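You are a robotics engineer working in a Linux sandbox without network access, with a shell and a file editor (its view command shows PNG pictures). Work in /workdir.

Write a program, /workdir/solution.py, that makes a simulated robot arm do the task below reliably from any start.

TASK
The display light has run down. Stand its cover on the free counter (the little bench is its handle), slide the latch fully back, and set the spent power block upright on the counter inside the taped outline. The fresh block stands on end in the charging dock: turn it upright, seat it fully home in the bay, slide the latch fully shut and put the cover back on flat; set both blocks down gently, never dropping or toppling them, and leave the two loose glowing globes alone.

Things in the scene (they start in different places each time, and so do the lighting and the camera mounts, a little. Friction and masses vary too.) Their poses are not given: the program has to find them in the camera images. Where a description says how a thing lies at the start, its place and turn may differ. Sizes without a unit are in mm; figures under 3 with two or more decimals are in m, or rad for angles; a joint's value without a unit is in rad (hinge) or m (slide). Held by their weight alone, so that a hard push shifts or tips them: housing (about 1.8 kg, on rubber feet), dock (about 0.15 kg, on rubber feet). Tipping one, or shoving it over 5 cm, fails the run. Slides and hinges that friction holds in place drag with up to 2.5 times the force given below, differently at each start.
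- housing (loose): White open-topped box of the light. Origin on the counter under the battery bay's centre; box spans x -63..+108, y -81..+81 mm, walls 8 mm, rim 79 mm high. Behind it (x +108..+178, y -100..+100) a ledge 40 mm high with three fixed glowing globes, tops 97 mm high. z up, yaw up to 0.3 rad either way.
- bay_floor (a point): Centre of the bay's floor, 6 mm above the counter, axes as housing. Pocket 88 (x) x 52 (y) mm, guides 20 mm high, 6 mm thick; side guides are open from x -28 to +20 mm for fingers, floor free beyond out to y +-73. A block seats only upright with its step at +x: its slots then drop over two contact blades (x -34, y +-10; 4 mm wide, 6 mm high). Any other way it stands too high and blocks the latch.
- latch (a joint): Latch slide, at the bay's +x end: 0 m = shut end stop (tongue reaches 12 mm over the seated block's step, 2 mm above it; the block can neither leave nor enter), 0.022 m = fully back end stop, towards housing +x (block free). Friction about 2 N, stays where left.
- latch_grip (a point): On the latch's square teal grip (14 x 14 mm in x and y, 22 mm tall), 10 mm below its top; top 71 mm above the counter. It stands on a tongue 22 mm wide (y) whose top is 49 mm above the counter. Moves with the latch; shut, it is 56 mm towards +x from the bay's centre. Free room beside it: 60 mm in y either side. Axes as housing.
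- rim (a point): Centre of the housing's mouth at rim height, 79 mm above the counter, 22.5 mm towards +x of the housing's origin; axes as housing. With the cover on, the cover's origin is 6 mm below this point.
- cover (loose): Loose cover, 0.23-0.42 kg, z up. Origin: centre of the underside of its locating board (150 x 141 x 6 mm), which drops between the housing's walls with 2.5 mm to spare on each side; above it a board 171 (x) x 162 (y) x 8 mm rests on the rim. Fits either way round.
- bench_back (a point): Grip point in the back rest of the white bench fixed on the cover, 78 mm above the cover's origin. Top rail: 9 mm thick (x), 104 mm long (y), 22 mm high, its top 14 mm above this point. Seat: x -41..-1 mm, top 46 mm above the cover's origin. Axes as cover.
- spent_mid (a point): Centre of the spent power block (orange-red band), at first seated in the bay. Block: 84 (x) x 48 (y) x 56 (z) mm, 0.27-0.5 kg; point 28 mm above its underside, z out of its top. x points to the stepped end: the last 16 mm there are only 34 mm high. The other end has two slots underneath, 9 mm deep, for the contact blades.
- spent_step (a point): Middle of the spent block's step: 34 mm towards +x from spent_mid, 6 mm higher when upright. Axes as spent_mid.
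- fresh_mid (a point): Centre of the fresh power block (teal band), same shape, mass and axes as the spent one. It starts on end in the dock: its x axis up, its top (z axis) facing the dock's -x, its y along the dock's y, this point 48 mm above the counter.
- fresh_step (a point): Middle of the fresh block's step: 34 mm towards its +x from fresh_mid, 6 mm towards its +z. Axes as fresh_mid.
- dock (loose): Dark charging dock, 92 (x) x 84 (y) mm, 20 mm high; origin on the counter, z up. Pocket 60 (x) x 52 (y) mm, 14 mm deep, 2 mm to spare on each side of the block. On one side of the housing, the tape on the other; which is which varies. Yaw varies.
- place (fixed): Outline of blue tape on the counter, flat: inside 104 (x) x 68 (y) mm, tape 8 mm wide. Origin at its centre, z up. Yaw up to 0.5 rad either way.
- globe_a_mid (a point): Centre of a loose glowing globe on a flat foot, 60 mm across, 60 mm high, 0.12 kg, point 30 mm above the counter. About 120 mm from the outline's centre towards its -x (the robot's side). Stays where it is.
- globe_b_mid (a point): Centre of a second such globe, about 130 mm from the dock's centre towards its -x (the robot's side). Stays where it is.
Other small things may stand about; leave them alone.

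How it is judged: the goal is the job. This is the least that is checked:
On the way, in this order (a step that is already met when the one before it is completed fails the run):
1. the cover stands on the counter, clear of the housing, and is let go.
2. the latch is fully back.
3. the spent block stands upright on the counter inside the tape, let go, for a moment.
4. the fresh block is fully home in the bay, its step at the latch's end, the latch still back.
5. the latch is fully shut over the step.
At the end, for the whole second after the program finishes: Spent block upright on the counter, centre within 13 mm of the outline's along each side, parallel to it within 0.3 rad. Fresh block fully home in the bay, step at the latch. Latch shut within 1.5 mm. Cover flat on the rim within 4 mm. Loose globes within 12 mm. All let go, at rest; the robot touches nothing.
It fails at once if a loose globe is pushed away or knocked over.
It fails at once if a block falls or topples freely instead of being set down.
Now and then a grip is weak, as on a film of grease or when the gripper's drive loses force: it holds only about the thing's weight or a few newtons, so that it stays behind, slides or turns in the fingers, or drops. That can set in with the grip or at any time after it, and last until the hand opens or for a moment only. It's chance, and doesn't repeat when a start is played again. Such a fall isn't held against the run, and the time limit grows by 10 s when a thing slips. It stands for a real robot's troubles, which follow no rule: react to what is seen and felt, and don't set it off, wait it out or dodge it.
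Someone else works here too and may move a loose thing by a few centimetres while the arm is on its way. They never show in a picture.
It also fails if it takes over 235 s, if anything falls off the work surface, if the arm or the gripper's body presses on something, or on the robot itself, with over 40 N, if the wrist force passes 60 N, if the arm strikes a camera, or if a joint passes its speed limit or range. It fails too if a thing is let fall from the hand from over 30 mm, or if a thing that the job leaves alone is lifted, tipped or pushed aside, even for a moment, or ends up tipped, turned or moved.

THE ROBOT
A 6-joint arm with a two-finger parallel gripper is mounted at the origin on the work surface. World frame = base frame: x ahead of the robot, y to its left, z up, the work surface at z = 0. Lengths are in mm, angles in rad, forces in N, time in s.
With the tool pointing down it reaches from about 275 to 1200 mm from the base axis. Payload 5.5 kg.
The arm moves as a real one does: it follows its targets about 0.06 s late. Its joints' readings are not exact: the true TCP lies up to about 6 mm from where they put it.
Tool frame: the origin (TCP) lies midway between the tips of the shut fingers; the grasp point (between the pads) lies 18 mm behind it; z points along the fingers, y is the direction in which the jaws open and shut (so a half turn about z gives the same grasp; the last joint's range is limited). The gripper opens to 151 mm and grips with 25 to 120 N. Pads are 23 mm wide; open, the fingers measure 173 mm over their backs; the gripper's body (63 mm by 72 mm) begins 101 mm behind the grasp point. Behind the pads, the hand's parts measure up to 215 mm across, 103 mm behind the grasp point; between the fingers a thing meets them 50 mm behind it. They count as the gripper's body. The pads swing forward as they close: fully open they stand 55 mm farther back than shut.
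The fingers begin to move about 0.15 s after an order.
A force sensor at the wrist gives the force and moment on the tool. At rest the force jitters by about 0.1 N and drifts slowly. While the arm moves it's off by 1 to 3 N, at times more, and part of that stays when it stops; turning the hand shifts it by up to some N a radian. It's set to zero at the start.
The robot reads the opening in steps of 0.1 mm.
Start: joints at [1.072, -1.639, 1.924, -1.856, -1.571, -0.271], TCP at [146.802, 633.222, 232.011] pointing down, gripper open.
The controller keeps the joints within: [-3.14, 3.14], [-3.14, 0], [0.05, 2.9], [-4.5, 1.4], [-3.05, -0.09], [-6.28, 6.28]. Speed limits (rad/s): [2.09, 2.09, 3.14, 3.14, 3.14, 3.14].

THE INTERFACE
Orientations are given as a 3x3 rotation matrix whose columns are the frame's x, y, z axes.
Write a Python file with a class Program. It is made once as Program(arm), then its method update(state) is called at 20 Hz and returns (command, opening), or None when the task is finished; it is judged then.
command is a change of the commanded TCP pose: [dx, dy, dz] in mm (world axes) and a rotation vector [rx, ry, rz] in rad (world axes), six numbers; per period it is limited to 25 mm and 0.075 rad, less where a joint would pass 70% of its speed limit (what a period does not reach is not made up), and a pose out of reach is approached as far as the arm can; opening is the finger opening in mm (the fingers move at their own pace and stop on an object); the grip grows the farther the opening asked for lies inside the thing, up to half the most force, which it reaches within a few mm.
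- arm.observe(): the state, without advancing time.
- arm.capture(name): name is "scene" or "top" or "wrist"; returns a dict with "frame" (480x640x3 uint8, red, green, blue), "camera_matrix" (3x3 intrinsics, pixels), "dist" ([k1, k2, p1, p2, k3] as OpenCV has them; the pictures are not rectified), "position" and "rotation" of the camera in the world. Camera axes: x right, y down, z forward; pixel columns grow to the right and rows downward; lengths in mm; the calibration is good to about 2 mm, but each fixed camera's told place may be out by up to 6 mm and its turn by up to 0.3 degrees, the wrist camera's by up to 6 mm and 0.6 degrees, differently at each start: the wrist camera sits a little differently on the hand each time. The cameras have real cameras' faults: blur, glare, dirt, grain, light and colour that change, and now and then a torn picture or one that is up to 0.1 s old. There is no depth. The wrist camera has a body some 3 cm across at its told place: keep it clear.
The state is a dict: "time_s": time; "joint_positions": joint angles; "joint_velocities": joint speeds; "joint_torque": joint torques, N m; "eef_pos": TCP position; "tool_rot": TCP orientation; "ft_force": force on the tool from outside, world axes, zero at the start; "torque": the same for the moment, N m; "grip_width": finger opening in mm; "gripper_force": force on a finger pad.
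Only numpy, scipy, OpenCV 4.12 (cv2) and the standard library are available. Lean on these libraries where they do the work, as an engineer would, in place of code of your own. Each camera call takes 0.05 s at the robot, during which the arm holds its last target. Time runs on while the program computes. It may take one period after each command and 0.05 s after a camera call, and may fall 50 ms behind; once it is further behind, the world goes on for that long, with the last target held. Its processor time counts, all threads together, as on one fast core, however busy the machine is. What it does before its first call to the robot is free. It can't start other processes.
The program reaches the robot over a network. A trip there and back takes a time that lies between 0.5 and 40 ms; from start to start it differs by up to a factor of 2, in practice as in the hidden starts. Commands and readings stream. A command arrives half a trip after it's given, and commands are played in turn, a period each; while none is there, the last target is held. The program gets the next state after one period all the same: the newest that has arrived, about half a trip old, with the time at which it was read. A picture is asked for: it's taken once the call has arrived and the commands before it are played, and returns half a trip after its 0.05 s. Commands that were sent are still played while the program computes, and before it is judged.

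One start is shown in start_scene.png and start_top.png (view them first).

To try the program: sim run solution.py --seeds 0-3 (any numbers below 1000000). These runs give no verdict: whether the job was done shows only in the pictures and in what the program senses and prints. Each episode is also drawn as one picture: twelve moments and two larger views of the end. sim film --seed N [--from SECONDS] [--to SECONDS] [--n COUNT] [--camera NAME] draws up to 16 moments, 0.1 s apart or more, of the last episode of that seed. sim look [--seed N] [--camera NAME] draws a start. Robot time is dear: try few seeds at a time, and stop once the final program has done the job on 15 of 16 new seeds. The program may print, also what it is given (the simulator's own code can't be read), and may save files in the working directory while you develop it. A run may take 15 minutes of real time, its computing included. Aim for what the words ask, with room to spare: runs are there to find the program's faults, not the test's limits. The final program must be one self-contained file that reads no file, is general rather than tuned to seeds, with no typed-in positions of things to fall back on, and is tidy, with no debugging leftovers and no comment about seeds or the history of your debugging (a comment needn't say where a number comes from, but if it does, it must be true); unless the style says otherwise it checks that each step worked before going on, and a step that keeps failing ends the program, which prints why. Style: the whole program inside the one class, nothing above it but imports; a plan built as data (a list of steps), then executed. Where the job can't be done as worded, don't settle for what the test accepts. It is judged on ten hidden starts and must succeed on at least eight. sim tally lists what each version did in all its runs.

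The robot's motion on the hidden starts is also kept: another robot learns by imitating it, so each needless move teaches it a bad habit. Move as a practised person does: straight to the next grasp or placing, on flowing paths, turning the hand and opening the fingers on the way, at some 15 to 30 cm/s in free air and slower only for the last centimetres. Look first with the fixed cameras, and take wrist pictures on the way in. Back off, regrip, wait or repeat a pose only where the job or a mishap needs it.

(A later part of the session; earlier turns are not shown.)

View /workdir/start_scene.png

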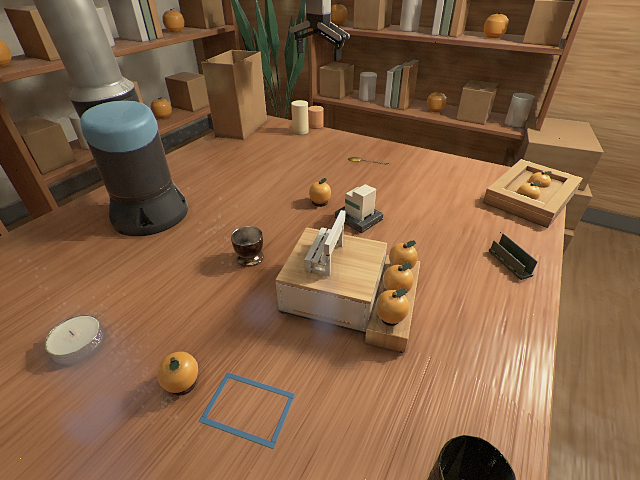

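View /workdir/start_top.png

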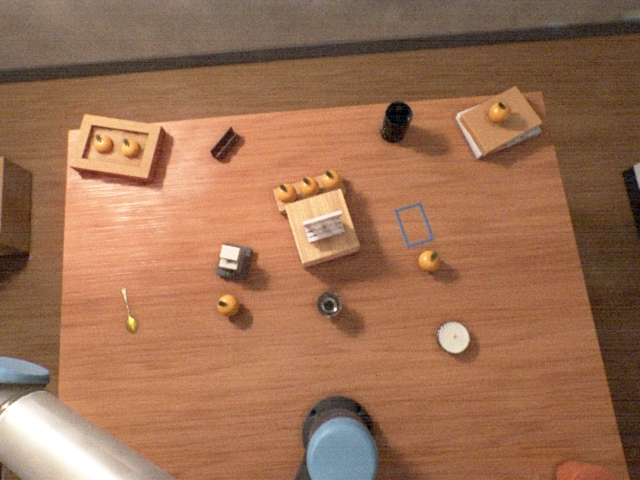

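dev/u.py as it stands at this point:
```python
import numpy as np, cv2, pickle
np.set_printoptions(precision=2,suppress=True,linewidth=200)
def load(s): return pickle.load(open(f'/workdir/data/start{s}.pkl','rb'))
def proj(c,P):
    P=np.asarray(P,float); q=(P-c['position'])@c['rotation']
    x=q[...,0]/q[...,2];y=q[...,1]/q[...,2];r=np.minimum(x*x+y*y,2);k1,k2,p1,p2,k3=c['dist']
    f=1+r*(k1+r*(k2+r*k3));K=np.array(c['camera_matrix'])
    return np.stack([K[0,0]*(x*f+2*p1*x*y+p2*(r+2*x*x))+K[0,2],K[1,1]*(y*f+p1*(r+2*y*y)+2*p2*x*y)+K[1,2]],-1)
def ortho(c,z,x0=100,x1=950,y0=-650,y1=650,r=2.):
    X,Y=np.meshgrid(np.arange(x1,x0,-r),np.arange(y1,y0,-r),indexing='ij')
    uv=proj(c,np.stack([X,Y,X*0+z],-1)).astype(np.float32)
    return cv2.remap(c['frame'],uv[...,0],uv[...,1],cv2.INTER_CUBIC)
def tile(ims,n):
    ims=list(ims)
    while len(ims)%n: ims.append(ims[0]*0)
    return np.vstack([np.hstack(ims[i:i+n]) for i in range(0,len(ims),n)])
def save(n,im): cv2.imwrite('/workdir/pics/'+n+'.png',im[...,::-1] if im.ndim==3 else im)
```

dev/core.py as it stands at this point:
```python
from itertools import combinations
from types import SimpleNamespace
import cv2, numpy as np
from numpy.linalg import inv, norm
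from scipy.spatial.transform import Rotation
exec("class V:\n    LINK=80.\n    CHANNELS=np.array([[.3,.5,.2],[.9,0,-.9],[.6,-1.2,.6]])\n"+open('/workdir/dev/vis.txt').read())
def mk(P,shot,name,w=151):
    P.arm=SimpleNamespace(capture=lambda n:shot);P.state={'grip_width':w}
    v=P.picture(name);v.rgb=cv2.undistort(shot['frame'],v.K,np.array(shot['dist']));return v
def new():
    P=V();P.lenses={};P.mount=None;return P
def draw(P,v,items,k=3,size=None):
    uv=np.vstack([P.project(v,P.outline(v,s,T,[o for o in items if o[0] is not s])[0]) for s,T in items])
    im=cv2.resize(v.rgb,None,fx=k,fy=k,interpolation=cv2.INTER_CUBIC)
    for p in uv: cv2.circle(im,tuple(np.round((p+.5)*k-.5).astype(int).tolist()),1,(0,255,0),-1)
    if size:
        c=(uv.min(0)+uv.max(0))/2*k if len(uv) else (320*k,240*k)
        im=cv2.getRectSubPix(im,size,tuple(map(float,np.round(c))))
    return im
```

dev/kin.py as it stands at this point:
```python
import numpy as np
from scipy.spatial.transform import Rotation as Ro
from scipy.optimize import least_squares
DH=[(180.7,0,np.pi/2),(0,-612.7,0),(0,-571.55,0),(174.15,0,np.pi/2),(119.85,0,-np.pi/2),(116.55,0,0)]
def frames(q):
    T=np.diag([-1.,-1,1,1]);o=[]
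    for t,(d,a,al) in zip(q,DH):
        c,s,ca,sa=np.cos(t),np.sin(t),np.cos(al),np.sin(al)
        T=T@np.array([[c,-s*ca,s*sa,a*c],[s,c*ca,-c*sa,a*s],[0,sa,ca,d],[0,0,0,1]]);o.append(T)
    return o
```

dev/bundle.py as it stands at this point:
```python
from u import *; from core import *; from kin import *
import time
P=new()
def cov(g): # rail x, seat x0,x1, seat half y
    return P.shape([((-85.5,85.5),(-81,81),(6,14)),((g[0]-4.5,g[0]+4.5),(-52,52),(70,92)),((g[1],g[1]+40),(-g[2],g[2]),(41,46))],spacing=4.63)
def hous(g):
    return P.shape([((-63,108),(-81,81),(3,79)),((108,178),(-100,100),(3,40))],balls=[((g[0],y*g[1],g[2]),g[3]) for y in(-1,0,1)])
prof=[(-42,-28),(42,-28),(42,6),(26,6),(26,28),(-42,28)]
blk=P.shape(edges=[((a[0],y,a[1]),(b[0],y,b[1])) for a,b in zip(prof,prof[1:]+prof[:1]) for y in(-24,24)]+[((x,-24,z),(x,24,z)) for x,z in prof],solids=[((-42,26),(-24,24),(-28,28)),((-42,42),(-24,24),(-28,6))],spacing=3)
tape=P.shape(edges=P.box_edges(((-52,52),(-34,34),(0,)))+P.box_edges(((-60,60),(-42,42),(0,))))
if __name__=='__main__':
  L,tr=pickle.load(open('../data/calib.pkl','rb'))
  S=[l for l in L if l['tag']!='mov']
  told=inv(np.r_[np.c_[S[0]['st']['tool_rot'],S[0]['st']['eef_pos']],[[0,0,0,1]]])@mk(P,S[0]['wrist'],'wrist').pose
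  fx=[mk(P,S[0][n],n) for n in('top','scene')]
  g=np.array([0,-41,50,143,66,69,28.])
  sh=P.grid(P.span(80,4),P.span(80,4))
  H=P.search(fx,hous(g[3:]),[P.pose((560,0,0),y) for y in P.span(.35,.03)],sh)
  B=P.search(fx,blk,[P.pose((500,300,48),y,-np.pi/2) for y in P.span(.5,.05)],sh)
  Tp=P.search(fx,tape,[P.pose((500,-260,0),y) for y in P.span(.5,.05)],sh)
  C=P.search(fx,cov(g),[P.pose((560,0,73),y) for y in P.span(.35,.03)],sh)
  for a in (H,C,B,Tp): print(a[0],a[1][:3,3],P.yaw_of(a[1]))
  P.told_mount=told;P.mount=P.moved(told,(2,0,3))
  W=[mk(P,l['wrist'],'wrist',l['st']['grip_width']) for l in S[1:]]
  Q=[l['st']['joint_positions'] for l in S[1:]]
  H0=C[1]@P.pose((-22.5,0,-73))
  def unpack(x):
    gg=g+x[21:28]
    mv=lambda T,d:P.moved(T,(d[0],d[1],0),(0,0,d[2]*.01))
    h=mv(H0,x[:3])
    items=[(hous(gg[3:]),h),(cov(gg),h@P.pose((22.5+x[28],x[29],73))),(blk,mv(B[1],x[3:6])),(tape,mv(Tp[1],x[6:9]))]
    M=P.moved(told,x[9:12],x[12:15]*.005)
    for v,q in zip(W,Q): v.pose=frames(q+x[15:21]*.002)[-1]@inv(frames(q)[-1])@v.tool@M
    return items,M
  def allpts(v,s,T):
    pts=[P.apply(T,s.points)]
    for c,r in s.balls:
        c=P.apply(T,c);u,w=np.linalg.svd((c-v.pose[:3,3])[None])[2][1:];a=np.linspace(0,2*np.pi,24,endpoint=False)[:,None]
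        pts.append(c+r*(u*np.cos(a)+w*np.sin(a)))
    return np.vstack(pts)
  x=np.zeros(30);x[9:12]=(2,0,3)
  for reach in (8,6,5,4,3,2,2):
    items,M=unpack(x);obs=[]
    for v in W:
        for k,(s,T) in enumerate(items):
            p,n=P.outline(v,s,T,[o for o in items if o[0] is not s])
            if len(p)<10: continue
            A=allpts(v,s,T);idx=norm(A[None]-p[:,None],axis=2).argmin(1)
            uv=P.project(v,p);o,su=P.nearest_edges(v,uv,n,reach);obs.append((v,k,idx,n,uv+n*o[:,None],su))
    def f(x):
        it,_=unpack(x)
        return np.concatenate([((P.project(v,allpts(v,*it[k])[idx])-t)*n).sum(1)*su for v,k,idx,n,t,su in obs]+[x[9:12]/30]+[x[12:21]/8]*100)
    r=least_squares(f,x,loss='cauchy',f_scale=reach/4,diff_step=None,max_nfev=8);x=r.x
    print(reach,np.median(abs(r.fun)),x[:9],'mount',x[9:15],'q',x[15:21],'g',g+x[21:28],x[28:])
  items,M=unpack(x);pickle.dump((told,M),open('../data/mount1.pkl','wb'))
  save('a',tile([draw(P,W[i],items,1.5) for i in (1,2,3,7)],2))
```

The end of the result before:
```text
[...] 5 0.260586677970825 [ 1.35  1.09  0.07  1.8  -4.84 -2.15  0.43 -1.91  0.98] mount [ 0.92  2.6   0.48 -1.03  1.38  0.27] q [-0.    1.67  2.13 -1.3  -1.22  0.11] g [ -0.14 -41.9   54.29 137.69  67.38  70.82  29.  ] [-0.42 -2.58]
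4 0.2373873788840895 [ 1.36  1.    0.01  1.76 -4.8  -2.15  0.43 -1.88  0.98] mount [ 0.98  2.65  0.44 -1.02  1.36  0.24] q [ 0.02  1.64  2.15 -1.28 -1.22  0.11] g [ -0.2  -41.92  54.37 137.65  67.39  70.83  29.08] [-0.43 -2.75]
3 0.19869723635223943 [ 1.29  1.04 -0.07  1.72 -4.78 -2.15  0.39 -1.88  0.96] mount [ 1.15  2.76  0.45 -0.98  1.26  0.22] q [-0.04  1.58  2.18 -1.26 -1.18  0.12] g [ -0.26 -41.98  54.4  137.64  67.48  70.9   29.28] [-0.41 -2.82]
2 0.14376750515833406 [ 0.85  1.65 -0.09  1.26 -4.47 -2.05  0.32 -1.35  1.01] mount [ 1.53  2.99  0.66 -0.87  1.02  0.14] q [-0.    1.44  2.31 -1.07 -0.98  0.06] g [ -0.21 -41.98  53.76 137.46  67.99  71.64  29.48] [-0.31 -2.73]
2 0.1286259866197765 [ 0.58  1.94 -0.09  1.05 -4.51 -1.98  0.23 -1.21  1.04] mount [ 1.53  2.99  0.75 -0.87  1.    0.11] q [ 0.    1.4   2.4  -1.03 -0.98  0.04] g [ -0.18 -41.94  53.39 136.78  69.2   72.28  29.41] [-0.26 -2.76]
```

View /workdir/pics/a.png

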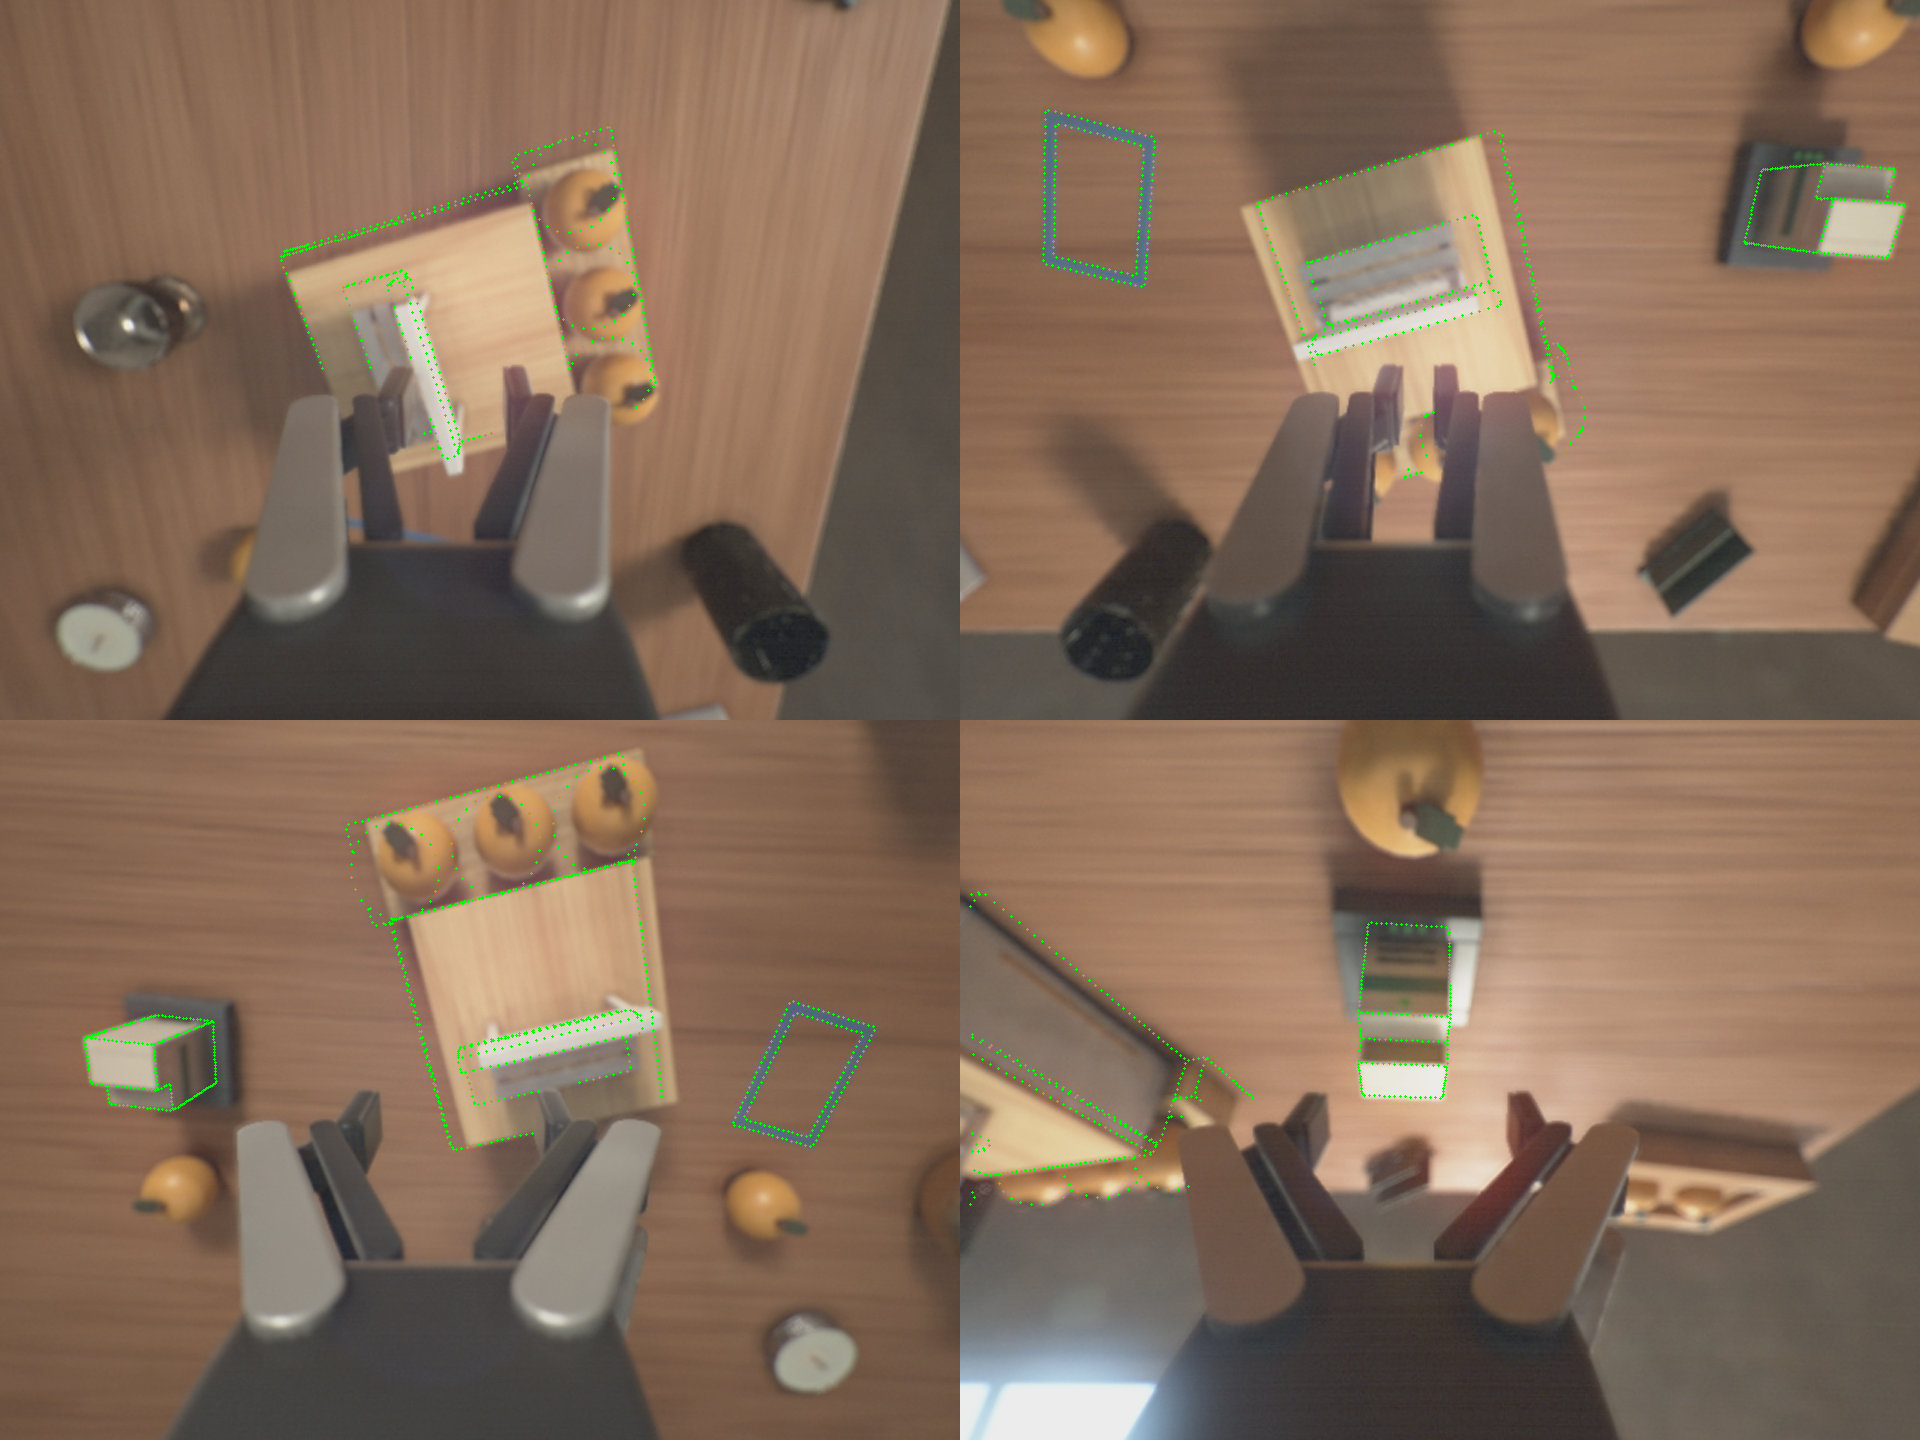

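```bash
cd /workdir/dev; sed -i 's|  H0=C\[1\]@|  C=P.search(W[:4],cov(g),[C[1]],P.grid(P.span(30,2),P.span(30,2)));print(C)\n  H0=C[1]@|; s/for reach in (8,6,5,4,3,2,2)/for reach in (6,5,4,3,3,2,2)/' bundle.py; python3 bundle.py
```

View /workdir/pics/a.png

```text
0.32238271832466125 [556. -20.   0.] 0.26999999999999996
0.2715591564774513 [576.  -8.  73.] 0.26999999999999996
0.2344437837600708 [520. 292.  48.] -0.04999999999999999
0.3601491302251816 [ 516. -268.    0.] -0.25
(np.float64(0.27552914805710316), array([[  0.96,  -0.27,   0.  , 580.  ],
       [  0.27,   0.96,   0.  , -20.  ],
       [  0.  ,   0.  ,   1.  ,  73.  ],
       [  0.  ,   0.  ,   0.  ,   1.  ]]))
Traceback (most recent call last):
  File "/workdir/dev/bundle.py", line 54, in <module>
    r=least_squares(f,x,loss='cauchy',f_scale=reach/4,diff_step=None,max_nfev=8);x=r.x
  File "/workdir/dev/bundle.py", line 53, in f
    return np.concatenate([((P.project(v,allpts(v,*it[k])[idx])-t)*n).sum(1)*su for v,k,idx,n,t,su in obs]+[x[9:12]/30]+[x[12:21]/8]*100)
                                         ~~~~~~~~~~~~~~~~^^^^^
IndexError: index 536 is out of bounds for axis 0 with size 536
```

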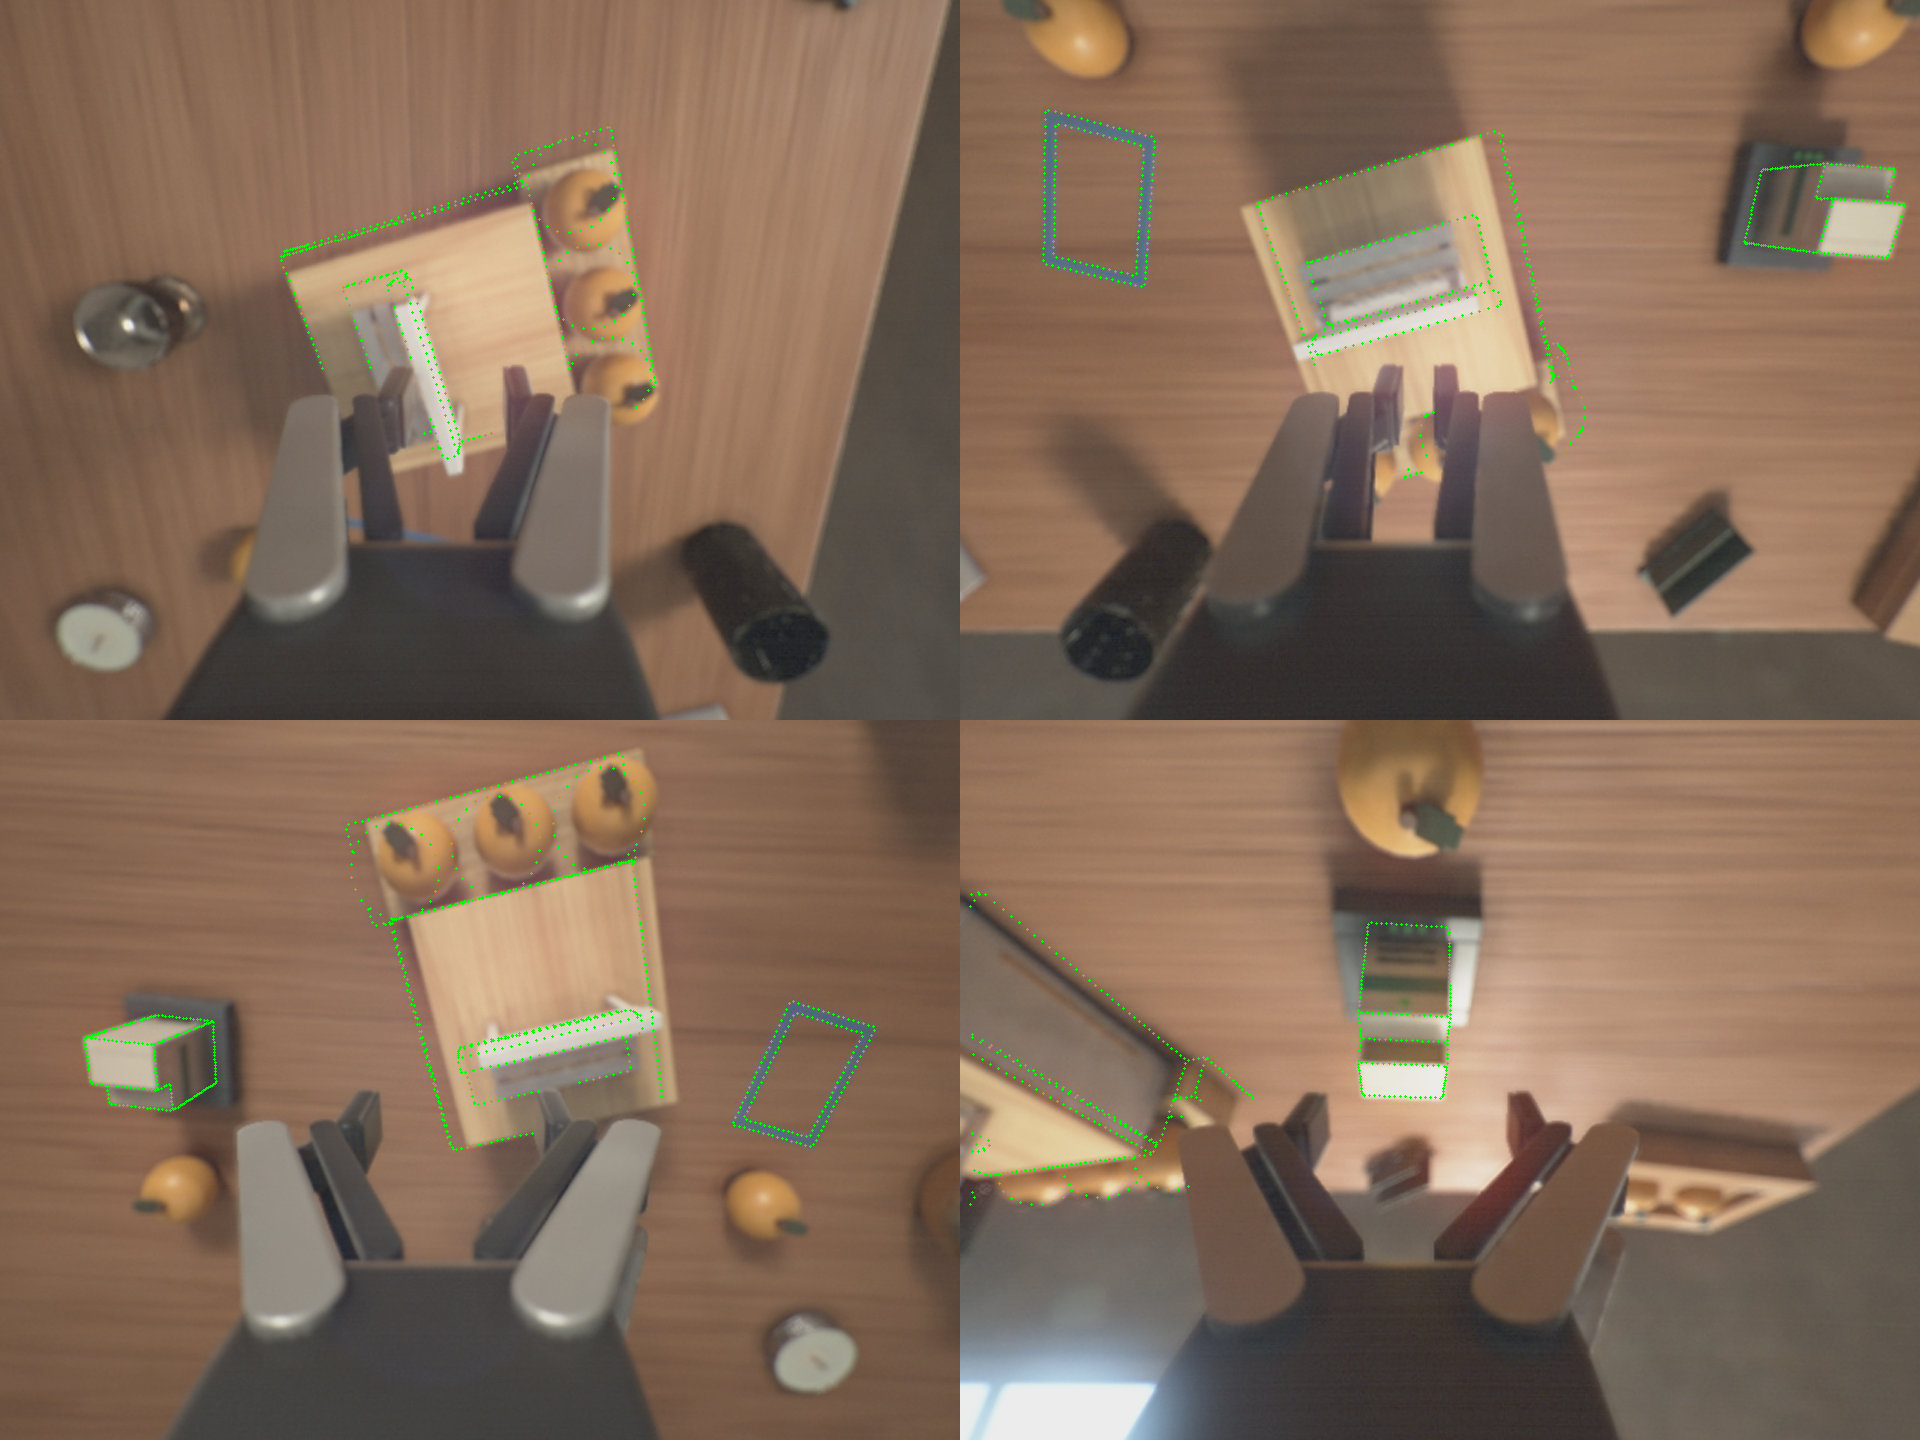

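```bash
cd /workdir/dev; sed -i 's/(-g\[2\],g\[2\]),(41/(-50,50),(41/' bundle.py; python3 bundle.py | tail -4
cat > hand.py <<'E'
from u import *; from core import *; from kin import *
P=new();told,M1=pickle.load(open('../data/mount1.pkl','rb'))
W=[mk(P,load(s)['wrist'][0],'wrist') for s in range(16)]
K=W[0].K
def px(u,v): return np.array([(u+.5)/3-.5,(v+.5)/3-.5+250])
v=W[4]
def f(x):
    v.pose=P.moved(told,x)
    return (P.project(v,np.array([[11.5,-75.4,-54],[11.5,75.4,-54]]))-[px(521,52),px(1337,46)]).ravel()
r=least_squares(f,np.zeros(3));print(r.x,r.fun);f(r.x)
def back(u,w,x):
    d=v.pose[:3,:3]@inv(K)@np.r_[px(u,w),1];return v.pose[:3,3]+d*(x-v.pose[0,3])/d[0]
seg=np.array([[(9,75.4,-54),(-7,75.4,-54)],[back(1395,55,10),back(1470,120,10)],[back(1020,226,12),back(1480,134,12)],[back(982,244,11),back(982,266,8)],
 [back(1120,254,20),back(1520,174,20)],[back(1275,405,16),back(1312,480,16)],[back(1560,322,-8),back(1670,380,-8)],[back(1350,45,11),back(1380,45,11)]])
print(seg)
N=[8,8,20,4,14,8,6,4]
def pts(seg):
    p=np.vstack([np.linspace(a,b,n) for (a,b),n in zip(seg,N)]);t=np.vstack([[(b-a)/norm(b-a)]*n for (a,b),n in zip(seg,N)])
    return np.r_[p,p*(1,-1,1)],np.r_[t,t*(1,-1,1)]
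def shp(seg):
    p,t=pts(seg);return SimpleNamespace(points=p,tangents=t,balls=(),solids=np.zeros((0,3,2)))
X=np.zeros((16,6))
for i,v in enumerate(W):
    v.pose=told;s,T=P.search([v],shp(seg),[np.eye(4)],P.grid(*[P.span(8,.8)]*3));X[i,:3]=-T[:3,3];print(i,s,X[i,:3])
m1=np.r_[P.gap(told,M1)[0],P.gap(told,M1)[1]/.005]
x=np.r_[X.ravel(),np.zeros(seg.size)]
def un(x):
    for v,m in zip(W,x[:96].reshape(16,6)): v.pose=P.moved(told,m[:3],m[3:]*.005)
    return seg+x[96:].reshape(seg.shape)
for reach in (6,4,3,2,2):
    p,t=pts(un(x));obs=[]
    for v in W:
        uv=P.project(v,p);a=P.project(v,p+t)-uv;n=a[:,::-1]*(1,-1)/norm(a,axis=1)[:,None];o,su=P.nearest_edges(v,uv,n,reach);obs.append((v,n,uv+n*o[:,None],su))
    def f(x):
        s=un(x);p,_=pts(s);m=x[:96].reshape(16,6)
        r=np.concatenate([((P.project(v,p)-t)*n).sum(1)*su for v,n,t,su in obs]);c=reach/4
        r=np.sign(r)*c*np.sqrt(np.log1p((r/c)**2))
        return np.r_[r,(m/[8,8,8,2,2,2]).ravel(),(m[1]-m1)*[1,1,1,3,3,3],x[96:]/15,(s[0,:,1]-75.43)*3,(s[0,0,2]-s[0,1,2])*3]
    r=least_squares(f,x,max_nfev=15);x=r.x;print(np.median(abs(r.fun)))
m=x[:96].reshape(16,6);print(m,m.mean(0),m.std(0),m1);s=un(x);print(s.round(1).tolist())
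save('b',tile([draw(P,W[i],[(shp(s),np.eye(4))],1.5)[350:] for i in (0,1,5,8,9,11)],2))
E
python3 hand.py
```

View /workdir/pics/b.png

```text
3 0.23477981074167661 [ 0.43 -0.56  0.17  1.12 -4.32 -2.12  0.2  -1.25  1.11] mount [ 1.38  3.13  0.56 -0.83  1.12  0.13] q [-0.    2.35  1.53 -0.18 -0.99  0.05] g [   -0.17   -41.86 -3202.35   142.36    66.07    70.75    27.24] [0.02 0.82]
3 0.23493871989017917 [ 0.48 -0.65  0.2   1.15 -4.29 -2.11  0.23 -1.22  1.11] mount [ 1.38  3.13  0.57 -0.83  1.11  0.13] q [-0.    2.32  1.55 -0.22 -0.97  0.05] g [   -0.19   -41.87 19564.13   142.34    66.08    70.64    27.24] [0.02 0.93]
2 0.19727301853501816 [ 0.25 -0.59  0.2   0.89 -4.19 -2.06  0.13 -1.01  1.15] mount [ 1.56  3.2   0.6  -0.79  1.01  0.08] q [-0.    2.46  1.49  0.02 -0.91  0.03] g [    -0.12    -41.86 507417.53    142.27     66.1      70.52     27.22] [0.09 0.97]
2 0.19500817284382332 [ 0.24 -0.64  0.21  0.87 -4.19 -2.07  0.12 -1.01  1.16] mount [ 1.55  3.19  0.61 -0.8   1.01  0.08] q [-0.    2.49  1.46  0.06 -0.92  0.03] g [       -0.12       -41.85 -17250446.08       142.23        66.1         70.34        27.21] [0.1  1.01]
[-0.   -0.32 -2.36] [ 0.   -1.16 -0.    1.16]
[[[   9.     75.4   -54.  ]
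  [  -7.     75.4   -54.  ]]

 [[  10.     86.74  -52.98]
  [  10.     87.81  -79.59]]

 [[  12.     13.46 -113.65]
  [  12.     84.79  -88.32]]

 [[  11.      8.55 -116.15]
  [   8.      8.57 -116.4 ]]

 [[  20.     23.09 -131.85]
  [  20.     75.51 -114.62]]

 [[  16.     34.9  -149.76]
  [  16.     35.41 -158.45]]

 [[  -8.     90.59 -105.98]
  [  -8.     98.26 -117.65]]

 [[  11.     79.12  -50.6 ]
  [  11.     84.77  -50.59]]]
0 0.4427180886268616 [ 4.8 -2.4  4.8]
1 0.44081321358680725 [4.8 4.  3.2]
2 0.4627718925476074 [ 5.6 -0.8  3.2]
3 0.4454115927219391 [ 0.8 -0.8  5.6]
4 0.44566595554351807 [ 0.8 -0.  -3.2]
5 0.4493989646434784 [-2.4 -1.6 -0.8]
6 0.38244619965553284 [ 1.6 -2.4  7.2]
7 0.44292083382606506 [2.4 1.6 3.2]
8 0.43264713883399963 [3.2 1.6 4. ]
9 0.4232715368270874 [ 0.8 -2.4  5.6]
10 0.4619370400905609 [4.8 3.2 0.8]
11 0.46990442276000977 [ 6.4 -1.6  0.8]
12 0.42139285802841187 [-0.   0.8  5.6]
13 0.4418959617614746 [ 1.6 -3.2  5.6]
14 0.44689467549324036 [ 4.8 -1.6  3.2]
15 0.4419953525066376 [0.8 5.6 5.6]
0.23972333039742727
0.19301912805209245
0.2047963907718543
0.11379524691558689
0.12808281836352456
[[ 2.68 -2.92  1.46 -1.73  0.72  0.91]
 [ 1.45  3.35  0.58 -0.88  0.98  0.32]
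 [ 4.54 -0.49 -0.82  1.14 -0.29 -0.42]
 [-0.93 -0.76  2.22 -0.72  0.38  0.39]
 [-1.63 -0.03 -5.09 -0.37  0.58  1.46]
 [-4.19 -3.14 -2.67 -0.95 -0.52 -1.24]
 [-0.77 -2.68  4.65 -1.4   0.46  0.99]
 [-0.42  2.58  1.11  0.55  0.44  1.78]
 [ 1.42  2.49  0.99  1.23 -0.09 -0.46]
 [ 0.79 -2.6   1.86  0.05 -1.59  0.16]
 [ 3.66  3.7  -3.03 -0.57 -0.28  1.07]
 [ 4.38 -0.83 -2.14  1.59  0.41  0.19]
 [-2.72 -1.44  3.55 -1.88  0.41 -0.9 ]
 [ 0.8  -2.95  2.79  0.56 -1.41 -0.02]
 [ 2.76 -2.34  1.13 -1.05 -0.62 -0.07]
 [-2.27  3.54  2.86 -1.94  1.62 -0.45]] [ 0.6  -0.28  0.59 -0.4   0.08  0.23] [2.53 2.49 2.58 1.1  0.81 0.82] [ 1.55  3.19  0.61 -0.8   1.01  0.08]
[[[9.7, 75.4, -56.7], [-5.5, 75.5, -56.7]], [[15.8, 84.6, -50.7], [8.1, 86.3, -82.6]], [[11.0, 14.3, -116.2], [11.9, 86.3, -93.3]], [[10.5, 8.6, -112.0], [7.8, 9.9, -110.6]], [[19.4, 29.5, -134.4], [20.4, 73.9, -121.3]], [[14.2, 35.5, -156.2], [12.0, 36.6, -163.8]], [[-8.6, 87.3, -106.4], [-9.7, 96.9, -118.8]], [[7.7, 80.1, -50.8], [8.5, 84.2, -49.6]]]
```

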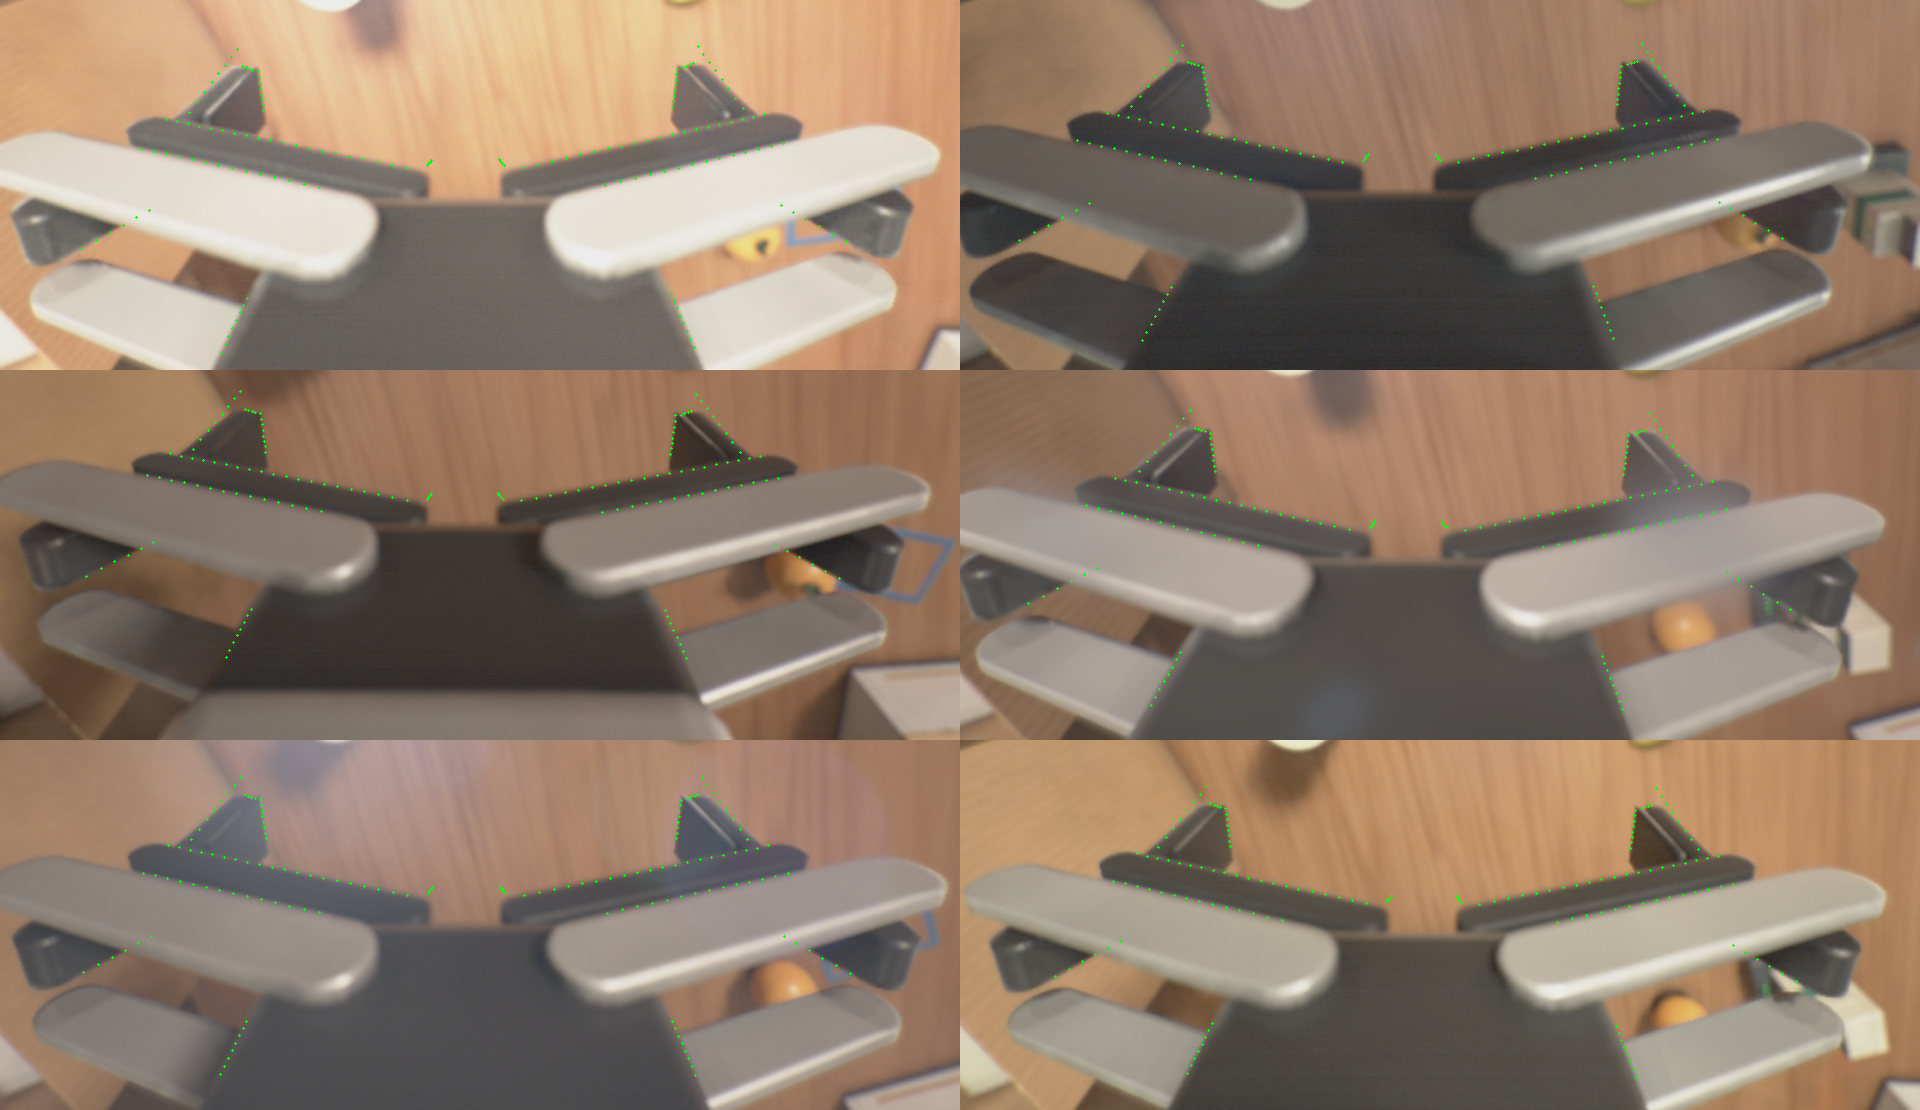

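```bash
cd /workdir/dev; sed 's/x=np.zeros(30)/x=np.zeros(34);K0=W[0].K.copy()/; s/    return items,M/    for v in W: v.K=K0+[[x[30],0,x[32]*0],[0,x[31],x[33]*0],[0,0,0]]\n    return items,M/; s/mount1.pkl/mountK.pkl/; s/+\[x\[9:12\]\/30\]/+[x[9:12]\/30,x[[23,32,33]]]/' bundle.py > b2.py; python3 b2.py | tail -1
python3 - <<'E'
s=open('hand.py').read()
s=s.replace("print(seg)\n","uv4=P.project(v,seg[1:])\n").replace("x[96:]/15,","x[96:]/5,(P.project(W[4],s[1:])-uv4).ravel()*.4,").replace(";print(i,s,X[i,:3])","")
open('hand.py','w').write(s)
E
python3 hand.py
```

View /workdir/pics/b.png

```text
2 0.19303996902747927 [ 0.19 -0.02  0.05  1.   -4.   -2.    0.36 -1.18  1.13] mount [ 1.56  3.26  1.04 -0.76  0.95  0.04] q [ 0.    2.69  1.28  0.12 -0.85  0.01] g [ -0.08 -41.82  50.   142.22  65.89  71.33  27.1 ] [ 0.11  0.37 -0.66 -0.08  0.    0.  ]
[-0.   -0.32 -2.36] [ 0.   -1.16 -0.    1.16]
0.2520649549827906
0.2365027707215205
0.21189615363324293
0.193033762009832
0.19707014470839426
[[ 2.75 -2.91  2.32 -1.76  1.2   0.96]
 [ 1.85  3.58  1.58 -0.76  0.89  0.38]
 [ 4.79 -0.72  0.21  0.89 -0.14 -0.58]
 [-0.95 -0.86  2.76 -0.82  1.32  0.35]
 [-1.98  0.22 -4.68 -0.13  1.87  1.54]
 [-3.83 -2.13 -1.83 -0.1  -0.49 -0.94]
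 [-0.27 -2.03  5.35 -0.77  0.61  1.43]
 [-0.65  2.49  1.58  0.42  1.72  1.89]
 [ 0.98  2.54  1.8   1.26  1.1  -0.29]
 [ 0.95 -2.54  3.03  0.11 -1.49  0.12]
 [ 3.65  3.48 -2.19 -0.79  0.3   1.02]
 [ 4.83 -0.75 -1.16  1.66  0.3   0.2 ]
 [-2.37 -0.99  4.52 -1.5   0.39 -0.79]
 [ 0.93 -2.98  3.95  0.52 -1.29 -0.11]
 [ 3.12 -2.49  2.21 -1.19 -0.67 -0.19]
 [-2.21  4.66  3.95 -1.02  1.87 -0.12]] [ 0.72 -0.09  1.46 -0.25  0.47  0.3 ] [2.56 2.51 2.65 0.96 1.03 0.82] [ 1.55  3.19  0.61 -0.8   1.01  0.08]
[[[9.0, 75.5, -55.6], [-7.0, 75.5, -55.6]], [[9.5, 86.8, -54.8], [9.4, 87.2, -82.2]], [[10.9, 13.6, -115.1], [11.0, 84.9, -89.8]], [[11.2, 8.5, -119.6], [8.6, 8.4, -120.3]], [[18.0, 23.4, -133.3], [19.8, 74.1, -119.2]], [[16.4, 34.5, -153.4], [14.1, 35.7, -159.7]], [[-9.1, 90.3, -107.8], [-10.1, 98.5, -118.7]], [[9.4, 79.6, -51.4], [9.8, 85.2, -51.5]]]
```

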